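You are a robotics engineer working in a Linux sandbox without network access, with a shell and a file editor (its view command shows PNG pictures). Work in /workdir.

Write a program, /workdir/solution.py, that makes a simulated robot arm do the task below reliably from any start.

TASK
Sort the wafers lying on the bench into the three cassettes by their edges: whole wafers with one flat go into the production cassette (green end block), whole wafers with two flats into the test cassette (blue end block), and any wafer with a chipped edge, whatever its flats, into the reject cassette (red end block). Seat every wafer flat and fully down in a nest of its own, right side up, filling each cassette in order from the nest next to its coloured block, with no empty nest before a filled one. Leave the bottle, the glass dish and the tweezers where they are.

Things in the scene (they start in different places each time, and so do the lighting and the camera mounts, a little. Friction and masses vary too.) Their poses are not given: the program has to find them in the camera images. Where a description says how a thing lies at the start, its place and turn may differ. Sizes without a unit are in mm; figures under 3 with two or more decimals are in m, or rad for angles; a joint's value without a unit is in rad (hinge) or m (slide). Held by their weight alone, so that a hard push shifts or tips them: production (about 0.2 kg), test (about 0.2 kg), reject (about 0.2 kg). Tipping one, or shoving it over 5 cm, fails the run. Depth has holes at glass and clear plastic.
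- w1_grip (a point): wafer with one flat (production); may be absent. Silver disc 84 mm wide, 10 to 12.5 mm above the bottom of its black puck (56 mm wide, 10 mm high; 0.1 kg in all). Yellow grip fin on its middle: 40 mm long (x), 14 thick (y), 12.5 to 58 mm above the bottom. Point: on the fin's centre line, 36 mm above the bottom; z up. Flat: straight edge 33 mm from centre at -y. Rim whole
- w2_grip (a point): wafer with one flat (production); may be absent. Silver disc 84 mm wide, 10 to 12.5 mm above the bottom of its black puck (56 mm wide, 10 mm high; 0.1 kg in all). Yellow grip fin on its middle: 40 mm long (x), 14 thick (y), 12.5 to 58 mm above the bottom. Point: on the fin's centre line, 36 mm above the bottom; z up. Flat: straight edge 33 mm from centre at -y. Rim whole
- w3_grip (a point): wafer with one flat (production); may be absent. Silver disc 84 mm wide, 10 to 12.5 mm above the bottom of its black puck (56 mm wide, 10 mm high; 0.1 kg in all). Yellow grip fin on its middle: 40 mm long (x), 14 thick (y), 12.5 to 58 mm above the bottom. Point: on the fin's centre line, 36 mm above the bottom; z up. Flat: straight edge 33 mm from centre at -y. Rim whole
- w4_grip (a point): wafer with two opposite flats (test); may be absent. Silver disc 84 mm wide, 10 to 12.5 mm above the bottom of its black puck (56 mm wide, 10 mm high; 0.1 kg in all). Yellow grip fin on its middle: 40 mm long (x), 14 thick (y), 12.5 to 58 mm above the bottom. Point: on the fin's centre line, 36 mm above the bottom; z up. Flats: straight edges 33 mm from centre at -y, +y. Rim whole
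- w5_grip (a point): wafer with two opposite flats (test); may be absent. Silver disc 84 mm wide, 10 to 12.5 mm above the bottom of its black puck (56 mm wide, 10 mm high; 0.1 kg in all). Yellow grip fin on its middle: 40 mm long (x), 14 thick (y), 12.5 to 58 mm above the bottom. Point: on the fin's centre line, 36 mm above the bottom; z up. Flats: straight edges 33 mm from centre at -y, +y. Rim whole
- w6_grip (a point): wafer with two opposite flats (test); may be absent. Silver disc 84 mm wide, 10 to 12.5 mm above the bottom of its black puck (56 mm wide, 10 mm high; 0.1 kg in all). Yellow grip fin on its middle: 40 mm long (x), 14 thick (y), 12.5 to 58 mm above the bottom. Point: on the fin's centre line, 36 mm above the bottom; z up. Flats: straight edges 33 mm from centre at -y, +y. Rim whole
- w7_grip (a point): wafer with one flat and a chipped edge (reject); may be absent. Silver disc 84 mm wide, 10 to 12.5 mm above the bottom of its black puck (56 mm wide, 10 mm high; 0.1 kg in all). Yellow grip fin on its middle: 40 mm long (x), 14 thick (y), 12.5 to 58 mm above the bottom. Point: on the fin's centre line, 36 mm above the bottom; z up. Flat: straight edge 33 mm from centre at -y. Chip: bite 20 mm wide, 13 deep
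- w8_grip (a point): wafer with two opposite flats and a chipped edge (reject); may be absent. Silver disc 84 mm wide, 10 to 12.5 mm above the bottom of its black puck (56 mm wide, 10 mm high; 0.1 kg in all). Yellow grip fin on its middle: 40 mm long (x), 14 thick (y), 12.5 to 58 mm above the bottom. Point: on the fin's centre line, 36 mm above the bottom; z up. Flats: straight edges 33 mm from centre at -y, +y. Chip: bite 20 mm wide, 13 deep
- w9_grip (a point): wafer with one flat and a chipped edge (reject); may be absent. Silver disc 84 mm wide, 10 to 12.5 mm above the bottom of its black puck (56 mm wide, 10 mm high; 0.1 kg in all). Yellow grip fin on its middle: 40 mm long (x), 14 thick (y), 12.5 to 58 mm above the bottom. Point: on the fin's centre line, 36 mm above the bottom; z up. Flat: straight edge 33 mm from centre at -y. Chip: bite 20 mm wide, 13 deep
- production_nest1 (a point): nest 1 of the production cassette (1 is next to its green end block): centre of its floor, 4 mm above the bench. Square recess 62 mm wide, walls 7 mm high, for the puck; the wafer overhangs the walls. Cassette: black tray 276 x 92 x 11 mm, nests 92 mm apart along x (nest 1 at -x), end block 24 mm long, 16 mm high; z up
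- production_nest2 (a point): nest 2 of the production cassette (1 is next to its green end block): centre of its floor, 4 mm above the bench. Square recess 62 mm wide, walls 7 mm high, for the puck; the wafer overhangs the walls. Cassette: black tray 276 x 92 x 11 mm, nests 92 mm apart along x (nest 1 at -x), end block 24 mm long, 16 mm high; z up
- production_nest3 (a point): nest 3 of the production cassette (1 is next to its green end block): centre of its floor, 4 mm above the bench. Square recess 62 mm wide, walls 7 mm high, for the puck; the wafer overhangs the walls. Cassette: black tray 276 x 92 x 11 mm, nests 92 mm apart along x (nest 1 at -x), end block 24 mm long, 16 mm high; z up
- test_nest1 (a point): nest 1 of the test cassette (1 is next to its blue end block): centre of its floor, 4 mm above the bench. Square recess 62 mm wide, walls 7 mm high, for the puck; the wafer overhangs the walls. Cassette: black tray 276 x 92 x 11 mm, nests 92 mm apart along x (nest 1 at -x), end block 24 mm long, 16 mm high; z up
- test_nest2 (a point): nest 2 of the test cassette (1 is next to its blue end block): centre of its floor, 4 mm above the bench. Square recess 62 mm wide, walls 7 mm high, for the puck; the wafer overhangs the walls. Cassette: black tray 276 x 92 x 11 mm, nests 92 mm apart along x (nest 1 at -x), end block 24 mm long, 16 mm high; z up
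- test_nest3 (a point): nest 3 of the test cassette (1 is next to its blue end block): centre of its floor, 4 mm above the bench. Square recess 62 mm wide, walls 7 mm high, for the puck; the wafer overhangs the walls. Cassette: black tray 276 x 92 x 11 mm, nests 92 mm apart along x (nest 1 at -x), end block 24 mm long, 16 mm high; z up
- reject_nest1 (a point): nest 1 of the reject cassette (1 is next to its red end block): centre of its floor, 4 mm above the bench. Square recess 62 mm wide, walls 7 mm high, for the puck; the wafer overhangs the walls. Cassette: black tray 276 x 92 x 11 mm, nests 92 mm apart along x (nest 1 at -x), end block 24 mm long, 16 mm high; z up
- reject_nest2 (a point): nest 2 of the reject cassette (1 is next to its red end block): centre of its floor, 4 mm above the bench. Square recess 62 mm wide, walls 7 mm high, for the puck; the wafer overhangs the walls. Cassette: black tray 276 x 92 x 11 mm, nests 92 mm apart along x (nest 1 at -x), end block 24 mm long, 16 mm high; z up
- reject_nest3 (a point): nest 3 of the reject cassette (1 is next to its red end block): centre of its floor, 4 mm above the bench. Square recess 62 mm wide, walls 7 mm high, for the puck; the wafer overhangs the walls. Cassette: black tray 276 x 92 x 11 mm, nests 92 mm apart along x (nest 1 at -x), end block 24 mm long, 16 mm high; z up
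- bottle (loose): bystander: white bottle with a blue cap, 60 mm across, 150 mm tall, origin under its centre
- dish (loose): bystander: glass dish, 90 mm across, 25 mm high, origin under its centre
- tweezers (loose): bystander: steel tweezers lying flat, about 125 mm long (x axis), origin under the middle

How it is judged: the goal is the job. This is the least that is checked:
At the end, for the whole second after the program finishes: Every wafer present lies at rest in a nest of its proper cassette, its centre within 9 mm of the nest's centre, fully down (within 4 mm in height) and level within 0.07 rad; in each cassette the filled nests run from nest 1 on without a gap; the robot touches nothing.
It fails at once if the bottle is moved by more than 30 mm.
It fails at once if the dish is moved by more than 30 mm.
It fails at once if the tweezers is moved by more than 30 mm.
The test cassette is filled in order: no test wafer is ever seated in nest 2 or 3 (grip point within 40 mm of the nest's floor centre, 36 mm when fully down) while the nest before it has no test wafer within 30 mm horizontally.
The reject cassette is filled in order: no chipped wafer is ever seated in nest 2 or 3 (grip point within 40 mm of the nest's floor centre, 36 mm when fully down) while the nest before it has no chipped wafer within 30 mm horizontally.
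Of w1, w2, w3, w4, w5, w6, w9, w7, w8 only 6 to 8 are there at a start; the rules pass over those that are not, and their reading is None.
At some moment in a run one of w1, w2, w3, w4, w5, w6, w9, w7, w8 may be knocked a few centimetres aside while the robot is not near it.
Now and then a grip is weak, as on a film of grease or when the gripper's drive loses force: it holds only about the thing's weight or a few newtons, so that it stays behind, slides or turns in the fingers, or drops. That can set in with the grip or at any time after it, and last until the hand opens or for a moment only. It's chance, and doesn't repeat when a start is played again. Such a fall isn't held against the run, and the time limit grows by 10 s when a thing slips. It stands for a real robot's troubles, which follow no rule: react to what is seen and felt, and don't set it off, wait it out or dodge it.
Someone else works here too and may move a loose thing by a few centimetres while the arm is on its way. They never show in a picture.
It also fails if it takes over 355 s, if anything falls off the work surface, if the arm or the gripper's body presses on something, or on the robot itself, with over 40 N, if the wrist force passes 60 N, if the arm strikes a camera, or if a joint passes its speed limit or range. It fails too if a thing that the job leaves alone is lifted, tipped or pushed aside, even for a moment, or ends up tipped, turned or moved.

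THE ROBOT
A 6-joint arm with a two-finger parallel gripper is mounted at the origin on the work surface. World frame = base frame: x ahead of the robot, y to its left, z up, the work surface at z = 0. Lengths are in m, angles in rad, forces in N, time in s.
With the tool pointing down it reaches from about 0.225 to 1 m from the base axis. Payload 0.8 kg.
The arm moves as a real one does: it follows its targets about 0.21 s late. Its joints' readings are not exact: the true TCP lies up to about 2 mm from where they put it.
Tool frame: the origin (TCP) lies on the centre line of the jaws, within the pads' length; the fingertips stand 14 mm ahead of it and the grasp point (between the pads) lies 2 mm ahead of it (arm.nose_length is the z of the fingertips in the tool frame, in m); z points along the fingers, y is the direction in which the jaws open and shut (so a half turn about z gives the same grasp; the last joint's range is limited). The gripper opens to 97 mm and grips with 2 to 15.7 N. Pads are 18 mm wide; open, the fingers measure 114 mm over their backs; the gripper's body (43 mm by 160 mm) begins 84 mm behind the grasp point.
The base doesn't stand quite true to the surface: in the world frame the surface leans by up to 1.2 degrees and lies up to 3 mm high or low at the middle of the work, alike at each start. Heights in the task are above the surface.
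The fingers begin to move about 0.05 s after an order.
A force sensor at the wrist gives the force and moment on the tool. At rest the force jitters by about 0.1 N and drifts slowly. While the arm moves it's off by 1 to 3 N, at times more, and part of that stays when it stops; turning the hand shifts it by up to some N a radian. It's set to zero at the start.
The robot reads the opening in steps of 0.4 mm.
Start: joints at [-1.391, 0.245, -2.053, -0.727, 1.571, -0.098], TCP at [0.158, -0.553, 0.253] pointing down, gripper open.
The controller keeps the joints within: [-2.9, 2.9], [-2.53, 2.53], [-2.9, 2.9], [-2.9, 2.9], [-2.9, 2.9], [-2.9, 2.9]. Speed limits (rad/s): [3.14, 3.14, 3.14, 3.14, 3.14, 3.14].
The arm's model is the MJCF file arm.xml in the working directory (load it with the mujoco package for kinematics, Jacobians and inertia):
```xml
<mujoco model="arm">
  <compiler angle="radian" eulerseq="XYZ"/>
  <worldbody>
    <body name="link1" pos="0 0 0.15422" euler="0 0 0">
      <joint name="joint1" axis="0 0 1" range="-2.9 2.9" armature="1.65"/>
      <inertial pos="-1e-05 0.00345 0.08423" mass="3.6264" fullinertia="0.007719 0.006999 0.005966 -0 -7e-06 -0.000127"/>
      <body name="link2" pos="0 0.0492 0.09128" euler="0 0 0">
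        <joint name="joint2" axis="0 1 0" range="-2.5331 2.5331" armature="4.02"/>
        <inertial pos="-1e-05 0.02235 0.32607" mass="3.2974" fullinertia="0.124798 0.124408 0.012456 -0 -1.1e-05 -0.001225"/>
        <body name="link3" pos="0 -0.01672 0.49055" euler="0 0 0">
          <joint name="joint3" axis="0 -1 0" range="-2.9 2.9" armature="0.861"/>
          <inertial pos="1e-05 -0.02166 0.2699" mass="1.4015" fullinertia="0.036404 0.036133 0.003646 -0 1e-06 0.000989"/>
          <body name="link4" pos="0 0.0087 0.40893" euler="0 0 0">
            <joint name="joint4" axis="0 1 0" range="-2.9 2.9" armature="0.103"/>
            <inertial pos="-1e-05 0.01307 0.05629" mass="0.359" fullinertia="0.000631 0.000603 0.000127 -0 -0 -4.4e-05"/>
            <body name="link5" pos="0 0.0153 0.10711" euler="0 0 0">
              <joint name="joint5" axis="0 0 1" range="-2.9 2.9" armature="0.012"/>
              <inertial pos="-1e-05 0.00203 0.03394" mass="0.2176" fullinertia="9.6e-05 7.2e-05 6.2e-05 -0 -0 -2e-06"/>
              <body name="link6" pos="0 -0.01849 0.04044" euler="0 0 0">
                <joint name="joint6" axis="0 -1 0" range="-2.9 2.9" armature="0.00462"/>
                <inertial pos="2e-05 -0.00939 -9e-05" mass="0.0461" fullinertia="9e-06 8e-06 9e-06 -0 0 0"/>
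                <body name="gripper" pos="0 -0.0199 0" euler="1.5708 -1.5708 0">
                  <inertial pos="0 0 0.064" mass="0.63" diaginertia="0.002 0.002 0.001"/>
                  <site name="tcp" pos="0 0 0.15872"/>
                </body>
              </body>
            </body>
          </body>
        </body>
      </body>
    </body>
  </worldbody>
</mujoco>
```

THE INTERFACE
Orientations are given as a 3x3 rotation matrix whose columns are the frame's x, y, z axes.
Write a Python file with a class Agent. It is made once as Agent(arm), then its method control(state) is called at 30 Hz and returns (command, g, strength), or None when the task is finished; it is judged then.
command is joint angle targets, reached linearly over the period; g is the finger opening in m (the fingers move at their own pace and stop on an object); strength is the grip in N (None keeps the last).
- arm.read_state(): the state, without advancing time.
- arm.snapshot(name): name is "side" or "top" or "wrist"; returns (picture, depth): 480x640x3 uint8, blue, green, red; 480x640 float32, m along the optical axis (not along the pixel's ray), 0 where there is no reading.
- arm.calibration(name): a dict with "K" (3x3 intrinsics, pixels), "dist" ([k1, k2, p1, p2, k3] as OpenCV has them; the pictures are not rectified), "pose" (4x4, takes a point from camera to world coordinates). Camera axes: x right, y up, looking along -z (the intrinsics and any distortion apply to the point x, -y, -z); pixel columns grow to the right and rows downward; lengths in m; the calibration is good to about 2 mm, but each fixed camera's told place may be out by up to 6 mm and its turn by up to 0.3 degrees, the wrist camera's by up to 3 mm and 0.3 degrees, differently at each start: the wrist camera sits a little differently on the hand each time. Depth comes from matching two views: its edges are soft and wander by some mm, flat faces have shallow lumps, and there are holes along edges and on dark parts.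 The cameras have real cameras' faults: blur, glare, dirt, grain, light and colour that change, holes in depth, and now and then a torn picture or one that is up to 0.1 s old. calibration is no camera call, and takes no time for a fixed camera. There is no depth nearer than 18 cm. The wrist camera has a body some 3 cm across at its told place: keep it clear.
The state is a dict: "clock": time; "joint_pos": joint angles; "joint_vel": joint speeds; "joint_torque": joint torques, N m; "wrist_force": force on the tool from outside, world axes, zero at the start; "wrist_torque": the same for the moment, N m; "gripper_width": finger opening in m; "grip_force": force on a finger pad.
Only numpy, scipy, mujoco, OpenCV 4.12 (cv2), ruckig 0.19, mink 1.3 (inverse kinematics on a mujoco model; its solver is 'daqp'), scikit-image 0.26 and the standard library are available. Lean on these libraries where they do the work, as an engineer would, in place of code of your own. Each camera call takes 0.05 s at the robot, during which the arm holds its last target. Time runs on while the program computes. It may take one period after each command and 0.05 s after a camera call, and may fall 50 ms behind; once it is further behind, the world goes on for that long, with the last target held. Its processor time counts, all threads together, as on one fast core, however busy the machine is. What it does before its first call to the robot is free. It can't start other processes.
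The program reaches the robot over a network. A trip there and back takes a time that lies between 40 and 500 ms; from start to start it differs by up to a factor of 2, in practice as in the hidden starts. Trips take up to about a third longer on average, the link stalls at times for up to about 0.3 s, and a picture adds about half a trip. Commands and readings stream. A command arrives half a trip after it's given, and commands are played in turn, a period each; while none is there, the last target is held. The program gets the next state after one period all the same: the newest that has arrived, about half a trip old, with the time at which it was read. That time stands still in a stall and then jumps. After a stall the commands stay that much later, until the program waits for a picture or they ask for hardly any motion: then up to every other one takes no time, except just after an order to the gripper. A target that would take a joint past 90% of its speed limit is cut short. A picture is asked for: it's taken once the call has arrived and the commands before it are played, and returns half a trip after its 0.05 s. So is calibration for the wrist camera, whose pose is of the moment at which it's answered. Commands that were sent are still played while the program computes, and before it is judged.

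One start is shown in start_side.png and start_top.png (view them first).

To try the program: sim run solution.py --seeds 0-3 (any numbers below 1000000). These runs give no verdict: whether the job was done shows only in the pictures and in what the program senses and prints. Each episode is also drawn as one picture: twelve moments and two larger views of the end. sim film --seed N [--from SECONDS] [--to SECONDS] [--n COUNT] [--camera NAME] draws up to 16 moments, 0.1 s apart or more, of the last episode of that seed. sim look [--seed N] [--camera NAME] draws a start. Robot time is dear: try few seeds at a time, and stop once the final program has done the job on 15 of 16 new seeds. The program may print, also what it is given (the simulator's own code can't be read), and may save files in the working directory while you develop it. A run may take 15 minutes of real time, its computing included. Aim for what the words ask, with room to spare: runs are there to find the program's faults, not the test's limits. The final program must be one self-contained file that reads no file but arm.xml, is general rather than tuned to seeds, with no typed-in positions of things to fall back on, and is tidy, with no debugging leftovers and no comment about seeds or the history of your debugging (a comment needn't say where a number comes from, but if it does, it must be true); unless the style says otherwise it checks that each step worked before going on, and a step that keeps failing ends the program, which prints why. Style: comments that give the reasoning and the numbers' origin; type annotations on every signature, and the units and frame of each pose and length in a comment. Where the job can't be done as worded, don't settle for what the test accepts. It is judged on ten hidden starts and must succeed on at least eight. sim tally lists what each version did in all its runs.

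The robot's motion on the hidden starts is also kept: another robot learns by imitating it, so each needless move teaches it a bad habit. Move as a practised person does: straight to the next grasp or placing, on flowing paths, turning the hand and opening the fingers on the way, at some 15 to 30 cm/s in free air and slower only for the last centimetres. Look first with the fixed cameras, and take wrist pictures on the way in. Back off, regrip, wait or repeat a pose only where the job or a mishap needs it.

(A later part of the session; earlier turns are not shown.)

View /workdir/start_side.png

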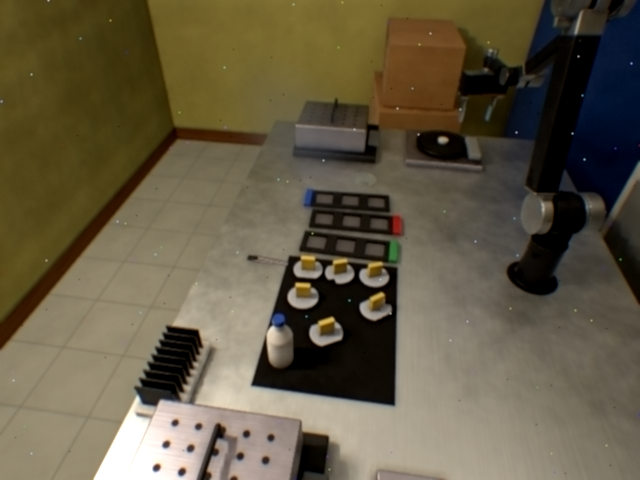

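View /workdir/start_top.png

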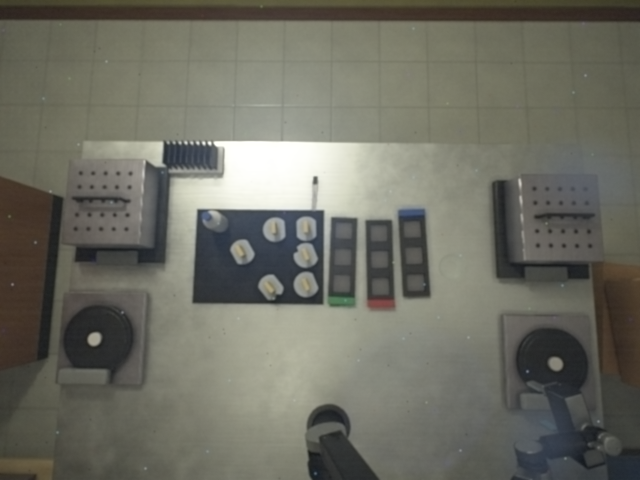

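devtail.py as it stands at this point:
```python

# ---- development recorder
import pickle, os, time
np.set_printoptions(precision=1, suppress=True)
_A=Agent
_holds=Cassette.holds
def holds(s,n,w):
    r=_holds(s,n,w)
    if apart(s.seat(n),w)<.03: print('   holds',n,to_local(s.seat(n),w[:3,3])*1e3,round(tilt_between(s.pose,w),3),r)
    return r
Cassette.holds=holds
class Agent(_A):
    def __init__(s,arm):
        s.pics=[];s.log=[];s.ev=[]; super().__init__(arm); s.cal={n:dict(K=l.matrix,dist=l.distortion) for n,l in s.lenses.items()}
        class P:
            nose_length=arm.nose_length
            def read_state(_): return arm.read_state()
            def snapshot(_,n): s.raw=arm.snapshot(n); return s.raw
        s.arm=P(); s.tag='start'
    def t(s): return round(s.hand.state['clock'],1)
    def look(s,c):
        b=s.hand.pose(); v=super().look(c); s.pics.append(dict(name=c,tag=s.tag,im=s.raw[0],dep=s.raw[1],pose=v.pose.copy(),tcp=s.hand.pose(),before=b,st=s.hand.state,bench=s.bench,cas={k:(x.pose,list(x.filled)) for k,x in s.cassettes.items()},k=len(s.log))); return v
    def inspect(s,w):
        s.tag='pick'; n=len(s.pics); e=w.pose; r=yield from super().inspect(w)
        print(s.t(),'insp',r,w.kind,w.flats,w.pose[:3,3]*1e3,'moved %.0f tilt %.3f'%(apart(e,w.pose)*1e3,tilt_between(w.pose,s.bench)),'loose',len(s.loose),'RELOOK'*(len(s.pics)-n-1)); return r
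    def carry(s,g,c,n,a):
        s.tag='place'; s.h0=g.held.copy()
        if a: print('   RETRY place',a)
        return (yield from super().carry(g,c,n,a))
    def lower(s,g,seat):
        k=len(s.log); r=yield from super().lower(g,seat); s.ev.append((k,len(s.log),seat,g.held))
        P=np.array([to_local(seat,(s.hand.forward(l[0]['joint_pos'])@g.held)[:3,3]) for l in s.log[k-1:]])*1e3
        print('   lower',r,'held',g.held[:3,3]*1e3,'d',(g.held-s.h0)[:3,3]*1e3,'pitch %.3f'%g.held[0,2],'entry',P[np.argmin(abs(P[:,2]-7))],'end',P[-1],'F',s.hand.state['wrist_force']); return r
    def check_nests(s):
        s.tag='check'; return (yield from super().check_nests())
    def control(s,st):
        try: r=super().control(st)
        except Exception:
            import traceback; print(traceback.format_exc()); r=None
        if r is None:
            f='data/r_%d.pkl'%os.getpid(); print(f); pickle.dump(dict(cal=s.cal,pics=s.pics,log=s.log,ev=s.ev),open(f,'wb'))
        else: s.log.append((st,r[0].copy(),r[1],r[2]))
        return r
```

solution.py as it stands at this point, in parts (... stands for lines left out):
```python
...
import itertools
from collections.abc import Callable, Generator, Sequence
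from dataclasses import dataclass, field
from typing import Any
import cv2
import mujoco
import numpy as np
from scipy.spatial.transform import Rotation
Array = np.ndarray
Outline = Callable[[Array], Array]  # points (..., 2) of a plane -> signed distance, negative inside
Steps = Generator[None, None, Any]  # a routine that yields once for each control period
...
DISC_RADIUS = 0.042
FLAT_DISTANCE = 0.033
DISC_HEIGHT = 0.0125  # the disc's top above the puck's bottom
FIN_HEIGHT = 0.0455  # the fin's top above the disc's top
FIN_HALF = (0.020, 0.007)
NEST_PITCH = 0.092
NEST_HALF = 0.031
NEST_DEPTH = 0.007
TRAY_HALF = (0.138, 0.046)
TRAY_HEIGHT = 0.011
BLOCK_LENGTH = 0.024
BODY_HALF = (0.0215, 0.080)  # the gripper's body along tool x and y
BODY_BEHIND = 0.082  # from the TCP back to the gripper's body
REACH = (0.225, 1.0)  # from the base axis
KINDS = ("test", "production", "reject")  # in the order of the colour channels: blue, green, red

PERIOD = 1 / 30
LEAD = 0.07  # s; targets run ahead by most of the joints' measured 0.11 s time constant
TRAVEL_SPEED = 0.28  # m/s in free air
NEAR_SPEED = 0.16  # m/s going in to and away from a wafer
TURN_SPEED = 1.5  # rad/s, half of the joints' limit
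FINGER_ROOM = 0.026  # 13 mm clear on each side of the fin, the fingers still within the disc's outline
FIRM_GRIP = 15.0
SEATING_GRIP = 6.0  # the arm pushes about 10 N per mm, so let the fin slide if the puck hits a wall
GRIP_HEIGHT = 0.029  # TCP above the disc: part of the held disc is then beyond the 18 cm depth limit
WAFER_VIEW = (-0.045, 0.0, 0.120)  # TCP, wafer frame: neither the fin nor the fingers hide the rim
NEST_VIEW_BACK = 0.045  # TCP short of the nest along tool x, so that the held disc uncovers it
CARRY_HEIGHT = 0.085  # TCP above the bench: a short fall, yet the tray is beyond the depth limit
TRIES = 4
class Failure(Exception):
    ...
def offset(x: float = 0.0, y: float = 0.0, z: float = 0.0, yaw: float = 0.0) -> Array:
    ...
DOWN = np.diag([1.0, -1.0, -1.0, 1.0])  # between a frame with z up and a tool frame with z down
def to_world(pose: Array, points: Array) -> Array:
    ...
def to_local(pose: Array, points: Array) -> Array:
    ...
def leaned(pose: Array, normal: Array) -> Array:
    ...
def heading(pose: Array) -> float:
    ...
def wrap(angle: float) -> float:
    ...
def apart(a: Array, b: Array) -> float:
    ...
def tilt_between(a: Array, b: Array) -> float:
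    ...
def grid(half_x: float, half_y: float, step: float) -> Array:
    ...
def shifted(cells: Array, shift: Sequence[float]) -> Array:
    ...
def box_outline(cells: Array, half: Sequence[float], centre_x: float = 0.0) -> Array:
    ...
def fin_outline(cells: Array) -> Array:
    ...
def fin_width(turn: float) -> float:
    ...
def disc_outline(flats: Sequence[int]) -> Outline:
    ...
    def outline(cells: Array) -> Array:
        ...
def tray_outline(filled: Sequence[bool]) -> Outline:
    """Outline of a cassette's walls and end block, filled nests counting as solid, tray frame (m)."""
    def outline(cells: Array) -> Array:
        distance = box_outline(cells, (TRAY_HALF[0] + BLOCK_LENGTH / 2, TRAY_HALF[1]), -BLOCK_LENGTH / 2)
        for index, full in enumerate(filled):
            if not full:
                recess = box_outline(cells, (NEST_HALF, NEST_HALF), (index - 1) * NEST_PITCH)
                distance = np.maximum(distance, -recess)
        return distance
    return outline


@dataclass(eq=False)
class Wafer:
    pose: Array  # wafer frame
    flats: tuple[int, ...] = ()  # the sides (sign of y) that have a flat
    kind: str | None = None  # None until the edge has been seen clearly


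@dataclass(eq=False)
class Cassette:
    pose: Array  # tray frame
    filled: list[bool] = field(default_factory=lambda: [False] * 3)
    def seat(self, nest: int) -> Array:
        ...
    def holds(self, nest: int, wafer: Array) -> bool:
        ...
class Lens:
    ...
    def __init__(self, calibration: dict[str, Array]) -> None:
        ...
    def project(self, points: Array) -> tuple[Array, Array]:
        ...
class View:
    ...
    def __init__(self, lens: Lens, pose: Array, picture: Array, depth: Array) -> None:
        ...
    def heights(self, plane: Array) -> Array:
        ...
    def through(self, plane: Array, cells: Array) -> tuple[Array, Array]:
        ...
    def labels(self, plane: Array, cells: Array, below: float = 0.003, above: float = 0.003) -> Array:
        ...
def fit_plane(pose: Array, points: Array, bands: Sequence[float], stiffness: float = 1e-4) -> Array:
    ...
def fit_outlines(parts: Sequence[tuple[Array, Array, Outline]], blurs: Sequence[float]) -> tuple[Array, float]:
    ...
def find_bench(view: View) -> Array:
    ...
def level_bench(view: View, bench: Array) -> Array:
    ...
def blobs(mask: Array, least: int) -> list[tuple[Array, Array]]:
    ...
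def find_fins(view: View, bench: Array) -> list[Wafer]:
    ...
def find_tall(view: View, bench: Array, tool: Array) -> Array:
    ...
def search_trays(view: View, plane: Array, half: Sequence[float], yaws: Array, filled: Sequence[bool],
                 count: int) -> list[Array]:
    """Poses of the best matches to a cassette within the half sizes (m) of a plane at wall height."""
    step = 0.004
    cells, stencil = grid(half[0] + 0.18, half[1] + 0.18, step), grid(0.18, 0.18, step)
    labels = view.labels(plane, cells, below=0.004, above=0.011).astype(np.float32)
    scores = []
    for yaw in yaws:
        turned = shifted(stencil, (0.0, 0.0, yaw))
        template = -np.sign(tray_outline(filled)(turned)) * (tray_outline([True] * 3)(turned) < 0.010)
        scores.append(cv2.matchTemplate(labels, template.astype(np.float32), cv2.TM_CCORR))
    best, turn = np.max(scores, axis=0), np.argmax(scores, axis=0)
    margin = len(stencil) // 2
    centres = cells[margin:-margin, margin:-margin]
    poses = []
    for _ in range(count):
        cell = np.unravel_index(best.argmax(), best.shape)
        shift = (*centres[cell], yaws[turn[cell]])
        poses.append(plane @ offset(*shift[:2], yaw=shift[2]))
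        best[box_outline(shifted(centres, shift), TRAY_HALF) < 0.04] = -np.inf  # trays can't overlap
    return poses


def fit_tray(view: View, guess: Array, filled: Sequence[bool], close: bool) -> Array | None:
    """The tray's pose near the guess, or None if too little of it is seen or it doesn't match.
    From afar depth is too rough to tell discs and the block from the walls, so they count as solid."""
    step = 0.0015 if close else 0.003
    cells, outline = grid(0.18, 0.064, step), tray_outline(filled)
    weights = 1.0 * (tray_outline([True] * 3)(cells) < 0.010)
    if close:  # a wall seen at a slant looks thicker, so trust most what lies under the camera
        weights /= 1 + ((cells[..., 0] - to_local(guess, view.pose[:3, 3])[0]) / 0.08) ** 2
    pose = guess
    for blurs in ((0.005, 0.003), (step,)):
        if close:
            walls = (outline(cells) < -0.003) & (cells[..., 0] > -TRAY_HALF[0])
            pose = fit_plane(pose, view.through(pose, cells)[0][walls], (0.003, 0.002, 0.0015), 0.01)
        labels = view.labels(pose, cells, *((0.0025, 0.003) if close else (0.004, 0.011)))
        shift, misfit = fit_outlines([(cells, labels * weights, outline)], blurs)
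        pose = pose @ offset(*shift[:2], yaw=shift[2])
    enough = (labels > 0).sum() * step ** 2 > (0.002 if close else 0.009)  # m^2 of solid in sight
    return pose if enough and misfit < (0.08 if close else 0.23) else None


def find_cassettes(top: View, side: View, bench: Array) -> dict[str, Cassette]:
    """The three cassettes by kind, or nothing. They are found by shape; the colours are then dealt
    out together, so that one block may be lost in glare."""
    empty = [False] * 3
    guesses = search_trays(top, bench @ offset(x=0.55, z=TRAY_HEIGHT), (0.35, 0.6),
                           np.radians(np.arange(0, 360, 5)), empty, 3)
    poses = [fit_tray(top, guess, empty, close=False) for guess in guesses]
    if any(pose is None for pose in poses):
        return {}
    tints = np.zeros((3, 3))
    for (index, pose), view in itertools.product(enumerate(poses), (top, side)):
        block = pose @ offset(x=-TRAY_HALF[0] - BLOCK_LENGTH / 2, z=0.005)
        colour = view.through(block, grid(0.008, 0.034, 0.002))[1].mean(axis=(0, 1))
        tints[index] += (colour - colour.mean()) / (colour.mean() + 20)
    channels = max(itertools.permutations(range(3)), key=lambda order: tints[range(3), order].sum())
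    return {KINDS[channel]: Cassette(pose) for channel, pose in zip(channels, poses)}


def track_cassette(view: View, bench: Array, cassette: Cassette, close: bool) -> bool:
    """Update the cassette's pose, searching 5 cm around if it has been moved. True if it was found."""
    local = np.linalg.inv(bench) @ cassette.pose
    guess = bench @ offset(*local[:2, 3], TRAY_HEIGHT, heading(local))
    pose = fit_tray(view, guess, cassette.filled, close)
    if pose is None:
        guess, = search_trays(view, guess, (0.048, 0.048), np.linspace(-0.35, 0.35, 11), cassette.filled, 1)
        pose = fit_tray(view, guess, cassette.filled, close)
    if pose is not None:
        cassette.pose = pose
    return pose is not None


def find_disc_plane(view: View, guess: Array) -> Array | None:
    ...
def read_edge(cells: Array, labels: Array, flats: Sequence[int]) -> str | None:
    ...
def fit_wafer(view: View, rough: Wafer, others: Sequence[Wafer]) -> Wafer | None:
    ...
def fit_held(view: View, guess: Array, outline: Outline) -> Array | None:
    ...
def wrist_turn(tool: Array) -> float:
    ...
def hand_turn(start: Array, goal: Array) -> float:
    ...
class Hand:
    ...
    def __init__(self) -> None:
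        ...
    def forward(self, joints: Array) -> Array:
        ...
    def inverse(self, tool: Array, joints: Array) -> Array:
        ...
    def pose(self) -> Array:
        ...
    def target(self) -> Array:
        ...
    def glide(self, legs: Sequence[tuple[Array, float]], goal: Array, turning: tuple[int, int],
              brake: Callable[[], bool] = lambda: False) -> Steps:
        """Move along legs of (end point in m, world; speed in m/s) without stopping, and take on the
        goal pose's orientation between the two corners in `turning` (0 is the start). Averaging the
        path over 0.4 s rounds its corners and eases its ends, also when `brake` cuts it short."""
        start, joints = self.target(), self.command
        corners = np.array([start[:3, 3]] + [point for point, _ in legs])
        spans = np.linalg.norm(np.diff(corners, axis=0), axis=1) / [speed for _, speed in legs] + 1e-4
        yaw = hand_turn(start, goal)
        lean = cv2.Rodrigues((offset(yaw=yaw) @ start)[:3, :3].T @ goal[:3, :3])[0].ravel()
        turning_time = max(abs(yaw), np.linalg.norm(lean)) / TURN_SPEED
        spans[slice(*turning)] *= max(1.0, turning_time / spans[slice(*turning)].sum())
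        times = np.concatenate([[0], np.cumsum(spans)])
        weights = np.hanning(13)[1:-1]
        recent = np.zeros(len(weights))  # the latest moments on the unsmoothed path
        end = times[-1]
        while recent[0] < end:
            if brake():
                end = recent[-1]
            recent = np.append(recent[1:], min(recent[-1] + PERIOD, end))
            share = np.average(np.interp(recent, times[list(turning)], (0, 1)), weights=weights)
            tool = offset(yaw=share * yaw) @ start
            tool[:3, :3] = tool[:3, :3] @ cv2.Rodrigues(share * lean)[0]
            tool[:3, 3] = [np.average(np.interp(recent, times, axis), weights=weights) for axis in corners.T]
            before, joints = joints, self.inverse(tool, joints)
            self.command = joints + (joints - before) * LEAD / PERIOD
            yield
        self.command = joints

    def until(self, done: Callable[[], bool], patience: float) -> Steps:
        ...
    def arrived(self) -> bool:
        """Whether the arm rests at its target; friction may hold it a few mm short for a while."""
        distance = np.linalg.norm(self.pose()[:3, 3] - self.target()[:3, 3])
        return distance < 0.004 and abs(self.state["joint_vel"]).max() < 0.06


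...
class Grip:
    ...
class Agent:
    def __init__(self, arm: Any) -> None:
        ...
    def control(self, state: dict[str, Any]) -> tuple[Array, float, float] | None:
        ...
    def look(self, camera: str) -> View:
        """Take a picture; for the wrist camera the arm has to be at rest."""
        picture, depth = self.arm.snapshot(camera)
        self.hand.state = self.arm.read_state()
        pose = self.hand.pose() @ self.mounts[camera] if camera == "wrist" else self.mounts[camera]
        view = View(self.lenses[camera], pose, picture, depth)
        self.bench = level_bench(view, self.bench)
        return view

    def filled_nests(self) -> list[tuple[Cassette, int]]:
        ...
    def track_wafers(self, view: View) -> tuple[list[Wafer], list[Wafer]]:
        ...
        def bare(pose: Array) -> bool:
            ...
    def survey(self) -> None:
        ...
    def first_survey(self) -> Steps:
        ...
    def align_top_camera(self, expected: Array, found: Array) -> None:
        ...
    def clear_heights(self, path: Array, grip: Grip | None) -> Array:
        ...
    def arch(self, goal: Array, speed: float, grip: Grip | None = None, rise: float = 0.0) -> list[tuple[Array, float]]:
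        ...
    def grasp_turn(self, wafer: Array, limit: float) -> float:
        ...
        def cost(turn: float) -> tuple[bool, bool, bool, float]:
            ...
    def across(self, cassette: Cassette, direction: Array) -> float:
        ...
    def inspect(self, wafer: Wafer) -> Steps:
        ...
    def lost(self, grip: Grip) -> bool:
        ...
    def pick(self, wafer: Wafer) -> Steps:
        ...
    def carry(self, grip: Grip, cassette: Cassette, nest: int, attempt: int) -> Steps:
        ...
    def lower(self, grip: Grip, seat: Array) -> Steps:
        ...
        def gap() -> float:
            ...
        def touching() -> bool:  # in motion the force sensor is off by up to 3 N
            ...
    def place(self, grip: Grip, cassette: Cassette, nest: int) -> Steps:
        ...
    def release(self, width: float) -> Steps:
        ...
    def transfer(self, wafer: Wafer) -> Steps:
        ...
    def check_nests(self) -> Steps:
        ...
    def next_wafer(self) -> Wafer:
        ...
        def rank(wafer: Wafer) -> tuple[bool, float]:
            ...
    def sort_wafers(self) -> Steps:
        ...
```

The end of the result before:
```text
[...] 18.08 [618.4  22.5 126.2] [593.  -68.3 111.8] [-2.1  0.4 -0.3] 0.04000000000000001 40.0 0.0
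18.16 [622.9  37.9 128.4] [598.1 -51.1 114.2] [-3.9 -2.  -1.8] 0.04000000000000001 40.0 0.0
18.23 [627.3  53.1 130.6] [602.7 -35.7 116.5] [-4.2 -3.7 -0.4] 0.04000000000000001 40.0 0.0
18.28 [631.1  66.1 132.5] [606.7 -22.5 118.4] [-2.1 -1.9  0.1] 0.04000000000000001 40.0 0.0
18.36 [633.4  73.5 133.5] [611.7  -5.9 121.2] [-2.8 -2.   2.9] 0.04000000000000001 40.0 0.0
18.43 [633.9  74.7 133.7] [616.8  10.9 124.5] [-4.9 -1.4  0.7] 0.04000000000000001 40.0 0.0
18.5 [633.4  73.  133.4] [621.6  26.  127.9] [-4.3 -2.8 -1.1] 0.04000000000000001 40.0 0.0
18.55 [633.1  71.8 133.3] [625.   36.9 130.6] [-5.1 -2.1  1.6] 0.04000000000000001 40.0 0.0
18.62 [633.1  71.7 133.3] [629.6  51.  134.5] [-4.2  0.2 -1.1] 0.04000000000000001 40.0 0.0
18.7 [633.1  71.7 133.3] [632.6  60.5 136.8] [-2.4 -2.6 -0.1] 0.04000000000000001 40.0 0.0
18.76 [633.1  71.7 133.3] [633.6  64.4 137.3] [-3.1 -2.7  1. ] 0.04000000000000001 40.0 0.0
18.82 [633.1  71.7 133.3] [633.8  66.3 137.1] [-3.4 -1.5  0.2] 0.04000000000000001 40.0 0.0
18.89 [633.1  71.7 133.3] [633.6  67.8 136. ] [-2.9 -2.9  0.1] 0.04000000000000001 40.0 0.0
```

```bash
cd /workdir; python - <<'E'
s=open('solution.py').read()
a=s.index("def fit_tray("); b=s.index("def find_cassettes(")
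s=s[:a]+'''def fit_tray(view: View, guess: Array, filled: Sequence[bool], close: bool) -> Array | None:
    """The tray's pose near the guess, or None if too little of it is seen or it doesn't match.
    From afar depth is too rough to tell discs and the block from the walls, so they count as solid."""
    step = 0.0015 if close else 0.003
    cells, outline = grid(0.18, 0.064, step), tray_outline(EMPTY if close else filled)
    weights = 1.0 * (tray_outline(FULL)(cells) < 0.010)
    if close:  # a wall seen at a slant looks thicker, so trust most what lies under the camera
        weights /= 1 + ((cells[..., 0] - to_local(guess, view.pose[:3, 3])[0]) / 0.08) ** 2
    pose = guess
    for blurs in ((0.005, 0.003), (step,)):
        if close:
            walls = (outline(cells) < -0.003) & (cells[..., 0] > -TRAY_HALF[0])
            pose = fit_plane(pose, view.through(pose, cells)[0][walls], (0.003, 0.002, 0.0015), 0.01)
        labels = view.labels(pose, cells, *((0.0025, 0.003) if close else (0.004, 0.011)))
        shift, misfit = fit_outlines([(cells, labels * weights, outline)], blurs)
        pose = pose @ offset(*shift[:2], yaw=shift[2])
    solid = (labels[outline(cells) < 0] > 0).mean()
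    least_solid, most_misfit = (0.12, 0.08) if close else (0.65, 0.23)
    return pose if solid > least_solid and misfit < most_misfit else None


'''+s[b:]
s=s.replace("tray_outline([True] * 3)","tray_outline(FULL)").replace("    empty = [False] * 3\n","").replace(", empty, ",", EMPTY, ")
s=s.replace("\nPERIOD = 1 / 30","EMPTY, FULL = (False,) * 3, (True,) * 3  # a cassette's nests\n\nPERIOD = 1 / 30").replace("lambda: [False] * 3","lambda: list(EMPTY)")
s=s.replace("""    pose = fit_tray(view, guess, cassette.filled, close)
    if pose is None:
""","""    if not close and (view.labels(guess, grid(*TRAY_HALF, 0.004), above=0.06) == 0).mean() > 0.25:
        return False  # the arm is in the way
    pose = fit_tray(view, guess, cassette.filled, close)
    if pose is None:
""")
s=s.replace("LEAD = 0.07  # s; targets run ahead by most of","LEAD = 0.04  # s; targets run ahead by a part of").replace("np.hanning(13)","np.hanning(15)").replace("path over 0.4 s","path over 0.45 s")
s=s.replace('''        """Whether the arm rests at its target; friction may hold it a few mm short for a while."""
        distance = np.linalg.norm(self.pose()[:3, 3] - self.target()[:3, 3])
        return distance < 0.004 and abs(self.state["joint_vel"]).max() < 0.06''','''        """Whether the arm has all but reached its target, or friction holds it a few mm short."""
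        distance = np.linalg.norm(self.pose()[:3, 3] - self.target()[:3, 3])
        speed = abs(self.state["joint_vel"]).max()
        return (distance < 0.002 and speed < 0.04) or (distance < 0.005 and speed < 0.012)''')
s=s.replace('''        picture, depth = self.arm.snapshot(camera)
        self.hand.state = self.arm.read_state()
        pose = self.hand.pose() @ self.mounts[camera] if camera == "wrist" else self.mounts[camera]
''','''        before = self.hand.state["joint_pos"]
        picture, depth = self.arm.snapshot(camera)
        after = self.arm.read_state()
        # The arm still creeps by about 1 mm, and the picture is from shortly before the second reading.
        self.hand.state = {**after, "joint_pos": 0.25 * before + 0.75 * after["joint_pos"]}
        pose = self.hand.pose() @ self.mounts[camera] if camera == "wrist" else self.mounts[camera]
''')
open('solution.py','w').write(s)
s=open('devtail.py').read()
s=s.replace("            f='data/r_","            for p in s.pics[-70:]: p['im']=cv2.imencode('.jpg',p['im'],[1,97])[1]; p['dep']=cv2.imencode('.png',np.round(p['dep']*1e4).astype(np.uint16))[1]\n            f='data/r_").replace("pics=s.pics,","pics=s.pics[-70:],")
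s=s.replace("print('   holds',n,to_local(s.seat(n),w[:3,3])*1e3","print('   holds',n,(w-s.seat(n))[:3,3]*1e3")
open('devtail.py','w').write(s)
E
cat solution.py devtail.py > dev.py; time sim run dev.py --seeds 3-6
```

```text
seed 3: ran (79.33 s, 0.85 s of it while the program computed)
  peaks (forces smoothed over 0.04 s; joint_speed as a share of its limit): {'wrist_N': 4.71, 'joint_speed': 0.41}; upsets: ['w1 was moved 25 mm at 4.0 s', 'w8 knocked at 38.3 s']
  printed:
    4.6 insp True reject (1,) [564.5  84.4  14.9] moved 5 tilt 0.005 loose 8 
       lower True held [ 0.3 -0.4 29.6] d [ 0.7 -0.4 -0.1] pitch 0.001 entry [-0.4  0.2  6.5] end [-0.1  0.1  2.1] F [-0.2 -0.1 -1.5]
    12.8 insp True test (-1, 1) [458.1  89.7  16.4] moved 2 tilt 0.005 loose 7 
       lower True held [ 0.5  0.1 29.7] d [0.4 0.1 0.2] pitch 0.002 entry [ 0.4 -0.3  6.9] end [ 0.1 -0.2  1.6] F [-0.4  0.1 -1.6]
    22.3 insp True reject (-1, 1) [568.6 193.4  14.3] moved 4 tilt 0.003 loose 6 
       lower True held [-0.8 -0.2 30.1] d [-0.5 -0.2  0.5] pitch 0.006 entry [-0.4  0.2  7.3] end [-0.1  0.1  1.7] F [-0.5  0.3 -1.5]
    30.3 insp True production (1,) [458.7 199.2  15.4] moved 2 tilt 0.009 loose 5 
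       lower True held [ 0.6 -0.1 29.6] d [ 0.6 -0.1  0.1] pitch 0.001 entry [-0.3  0.2  7.3] end [-0.   0.1  2. ] F [ 0.2  0.4 -1.2]
    39.3 insp True test (-1, 1) [664.7 198.4  12.5] moved 3 tilt 0.009 loose 4 
       lower True held [ 0.5 -0.1 29.5] d [ 0.7 -0.1 -0.1] pitch 0.003 entry [ 0.4 -0.4  7.2] end [ 0.1 -0.1  1.7] F [-0.  -0.2 -0.9]
    49.1 insp True reject (1,) [464.8 302.1  14.2] moved 1 tilt 0.009 loose 3 
       lower True held [ 1.4  0.9 32.7] d [1.9 0.9 3. ] pitch -0.009 entry [-0.5  0.3  6.7] end [-0.1  0.1  1.5] F [ 0.1  0.7 -1.1]
    58.0 insp True production (1,) [561.9 322.   12.7] moved 1 tilt 0.007 loose 2 
       lower True held [ 0.5 -0.1 29.7] d [ 0.9 -0.1 -0.1] pitch 0.001 entry [-0.5  0.3  6.8] end [-0.1  0.2  1.7] F [ 0.3 -0.5 -1.2]
    68.1 insp True production (1,) [471.9 412.4  13. ] moved 1 tilt 0.007 loose 1 
       lower True held [ 0.9 -0.  29.3] d [ 0.8 -0.  -0.2] pitch 0.001 entry [-0.3  0.3  6.7] end [-0.1  0.1  1.6] F [-0.1 -0.2 -1.9]
       holds 0 [ 0.5  1.2 -0.2] 0.003 True
       holds 1 [ 0.4  1.  -0.4] 0.002 True
       holds 2 [ 0.6  1.2 -0.2] 0.006 True
       holds 0 [ 0.6  0.6 -0.4] 0.004 True
       holds 1 [-1.8  3.1 -0.3] 0.003 True
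       holds 2 [1.3 0.9 0. ] 0.018 True
       holds 0 [ 0.4  0.8 -0.1] 0.01 True
       holds 1 [-0.5  0.5  0.1] 0.006 True
    Sorted: 3 reject, 2 test, 3 production
    data/r_14254.pkl
seed 4: ran (74.02 s, 0.86 s of it while the program computed)
  peaks (forces smoothed over 0.04 s; joint_speed as a share of its limit): {'wrist_N': 5.05, 'joint_speed': 0.4}
  printed:
    4.8 insp True reject (1,) [605.7  78.3  11.8] moved 6 tilt 0.005 loose 7 
       lower True held [ 0.3 -0.6 30.4] d [ 0.7 -0.6  0.4] pitch 0.000 entry [-0.3  0.6  7.3] end [-0.1  0.2  1.8] F [ 0.2 -0.5 -1.6]
    14.2 insp True test (-1, 1) [492.5  89.9  13.3] moved 3 tilt 0.007 loose 6 
       lower True held [ 1.3 -0.1 30. ] d [ 0.8 -0.1  0.4] pitch 0.000 entry [-0.1 -0.3  6.7] end [-0.  -0.2  1.5] F [-0.2  1.  -0.9]
    23.1 insp True production (-1,) [563.5 166.5  11.6] moved 2 tilt 0.001 loose 5 
       lower True held [ 0.4 -0.4 29.9] d [ 0.5 -0.4  0.4] pitch 0.006 entry [-0.4  0.2  6.6] end [-0.1  0.1  2.1] F [ 0.1 -0.3 -1.2]
    31.2 insp True reject (1,) [649.3 186.9  10.2] moved 4 tilt 0.004 loose 4 
       lower True held [ 0.5 -0.1 29.8] d [ 0.6 -0.1  0.3] pitch -0.000 entry [-0.4  0.5  6.9] end [-0.1  0.2  2. ] F [ 0.6 -0.5 -0.7]
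    41.2 insp True test (-1, 1) [408.  204.8  13.3] moved 4 tilt 0.007 loose 3 
       lower True held [ 0.7 -0.5 30.2] d [ 1.5 -0.5  0.5] pitch 0.006 entry [ 0.3 -0.2  7. ] end [ 0.  -0.1  1.8] F [ 0.6  0.1 -1.4]
    50.0 insp True production (-1,) [516.4 302.7  11. ] moved 2 tilt 0.004 loose 2 
    A production wafer slipped from the fingers; going back for it.
    54.7 insp True production (-1,) [522.2 282.2  11.1] moved 1 tilt 0.003 loose 2 
       lower True held [ 0.6 -0.1 30. ] d [ 0.8 -0.1  0.4] pitch 0.006 entry [-0.4  0.3  7.3] end [-0.1  0.2  1.9] F [ 0.5 -0.3 -0.6]
    63.3 insp True production (1,) [344.7 363.5  12.7] moved 5 tilt 0.006 loose 1 
       lower True held [ 0.5  0.2 29.9] d [0.6 0.2 0.4] pitch 0.006 entry [-0.2  0.2  6.9] end [-0.   0.1  1.6] F [ 0.6 -0.6 -1.2]
       holds 0 [ 0.6 -4.1 -0.3] 0.003 True
       holds 1 [ 0.5 -3.3  0. ] 0.01 True
       holds 2 [ 2.3 -3.2  0.6] 0.021 True
       holds 0 [-0.2  1.2 -0.1] 0.007 True
       holds 1 [-0.6  1.1 -0.1] 0.007 True
       holds 0 [ 0.3  0.5 -0.3] 0.002 True
       holds 1 [-0.2  0.4 -0.2] 0.018 True
    Sorted: 2 reject, 2 test, 3 production
    data/r_14251.pkl
seed 5: ran (70.12 s, 0.82 s of it while the program computed)
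  peaks (forces smoothed over 0.04 s; joint_speed as a share of its limit): {'wrist_N': 5.04, 'joint_speed': 0.27}; upsets: ['w7 knocked at 61.8 s']
  printed:
    4.5 insp True production (1,) [487.1  80.2  14. ] moved 4 tilt 0.004 loose 7 
       lower True held [-0.  -0.2 30. ] d [ 0.8 -0.2  0.2] pitch 0.004 entry [-0.6  0.4  7. ] end [-0.1  0.1  1.7] F [ 0.1 -0.1 -1.3]
    13.8 insp True production (-1,) [662.6 155.1  10.7] moved 2 tilt 0.002 loose 6 
       lower True held [ 0.9  0.4 29.5] d [ 0.9  0.4 -0.1] pitch 0.004 entry [-0.1  0.5  7. ] end [0.  0.2 1.6] F [ 0.2  0.2 -1. ]
    23.2 insp True reject (-1,) [540.  165.8  12.4] moved 5 tilt 0.002 loose 5 
       lower True held [-0.3  0.2 29.8] d [0.1 0.2 0.1] pitch 0.005 entry [-0.3  0.3  7.3] end [-0.1  0.1  1.9] F [-0.4 -0.1 -1.4]
    31.6 insp True test (-1, 1) [435.5 202.9  13.7] moved 2 tilt 0.004 loose 4 
       lower True held [-0.4  0.4 30.3] d [0.7 0.4 0.3] pitch 0.007 entry [ 0.4 -0.3  7.4] end [ 0.1 -0.1  1.5] F [-0.2 -0.3 -1.4]
    40.5 insp True reject (-1,) [366.4 296.1  13.6] moved 4 tilt 0.005 loose 3 
       lower True held [ 1.3  0.4 29.7] d [1.2 0.4 0.1] pitch -0.008 entry [-0.5  0.3  6.6] end [-0.1  0.1  1.6] F [ 0.2 -0.5 -1.3]
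    49.6 insp True reject (-1, 1) [637.8 298.9   9.9] moved 4 tilt 0.004 loose 2 
       lower True held [ 0.3  0.1 29.6] d [0.2 0.1 0.1] pitch -0.003 entry [-0.4  0.1  7.3] end [-0.1 -0.1  1.9] F [-0.4 -0.4 -1.2]
    59.9 insp True test (-1, 1) [434.1 445.6  11.4] moved 3 tilt 0.003 loose 1 
       lower True held [ 0.1  0.8 29.9] d [0.3 0.8 0.2] pitch 0.004 entry [ 0.3 -0.2  6.6] end [ 0.  -0.1  1.8] F [-0.3 -0.2 -1.3]
       holds 0 [ 0.1 -0.1 -0. ] 0.005 True
       holds 1 [ 0.7  0.3 -0.1] 0.011 True
       holds 0 [-0.2  0.7 -0.2] 0.002 True
       holds 1 [ 3.7 -3.3  0. ] 0.007 True
       holds 2 [-0.6  0.6 -0.2] 0.003 True
       holds 0 [-0.8  0.2  0.3] 0.012 True
       holds 1 [-0.2  0.9  0. ] 0.004 True
    Sorted: 2 production, 2 test, 3 reject
    data/r_14252.pkl
seed 6: ran (66.8 s, 0.85 s of it while the program computed)
  peaks (forces smoothed over 0.04 s; joint_speed as a share of its limit): {'wrist_N': 6.93, 'joint_speed': 0.3}; upsets: ['w1 knocked at 21.8 s']
  printed:
    4.8 insp True test (-1, 1) [596.5  58.9  14.7] moved 5 tilt 0.008 loose 7 
       lower True held [ 0.7  1.2 29.2] d [ 0.7  1.2 -0.4] pitch 0.005 entry [ 0.1 -0.3  6.7] end [-0.  -0.1  1.5] F [-0.  -0.  -1.2]
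    13.3 insp True production (-1,) [664.3 155.5  12.9] moved 1 tilt 0.006 loose 6 
       lower True held [ 0.5  0.6 29.5] d [ 0.8  0.6 -0.5] pitch -0.011 entry [-0.5  0.4  6.7] end [-0.1  0.1  1.6] F [-0.8  0.5 -0.8]
    21.9 insp True reject (-1,) [561.2 196.4  13.9] moved 1 tilt 0.007 loose 5 
       lower True held [-0.2  1.  29.9] d [ 0.6  1.  -0.4] pitch -0.002 entry [-0.1  0.2  6.6] end [0.1 0.  2. ] F [-1.4 -0.  -0.7]
    29.5 insp True reject (-1,) [363.4 228.4  16.4] moved 4 tilt 0.009 loose 4 
       lower True held [-1.3  0.8 30.2] d [ 0.4  0.8 -0.1] pitch -0.002 entry [-0.5  0.2  7.3] end [-0.1  0.1  1.8] F [-0.4  0.6 -1.4]
    37.3 insp True reject (-1, 1) [660.  265.9  11.9] moved 2 tilt 0.007 loose 3 
       lower True held [-0.2  1.  29.1] d [-0.3  1.  -0.4] pitch 0.010 entry [-0.3  0.3  7.1] end [-0.1  0.2  1.7] F [-0.9 -0.  -1. ]
    45.6 insp True test (-1, 1) [415.  312.7  14.9] moved 3 tilt 0.007 loose 2 
       lower True held [ 0.5  1.  29.3] d [ 0.5  1.  -0.3] pitch -0.001 entry [ 0.4 -0.4  7.1] end [ 0.1 -0.1  1.8] F [-0.8  0.2 -0.8]
    56.3 insp True production (-1,) [434.8 423.1  13.5] moved 1 tilt 0.008 loose 1 
       lower True held [ 0.8  0.8 29.1] d [ 0.6  0.8 -0.4] pitch -0.001 entry [0.2 0.2 6.7] end [ 0.4 -0.   1.7] F [-0.1 -0.2 -1.1]
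       holds 0 [ 1.4  3.  -0.3] 0.003 True
       holds 1 [ 2.1  0.1 -0. ] 0.008 True
       holds 0 [ 1.7  1.  -0. ] 0.008 True
       holds 1 [ 0.7  0.8 -0.2] 0.001 True
       holds 2 [ 1.9  0.  -0.1] 0.016 True
       holds 0 [ 0.4  0.  -0.1] 0.007 True
       holds 1 [-0.6  0.4  0.1] 0.004 True
    Sorted: 2 test, 2 production, 3 reject
    data/r_14256.pkl
seed 3 drawn, picture: /workdir/pics/film_11_3.png
seed 4 drawn, picture: /workdir/pics/film_11_4.png
seed 5 drawn, picture: /workdir/pics/film_11_5.png
seed 6 drawn, picture: /workdir/pics/film_11_6.png
4 run

real	1m8.290s
user	0m0.015s
sys	0m0.010s
```

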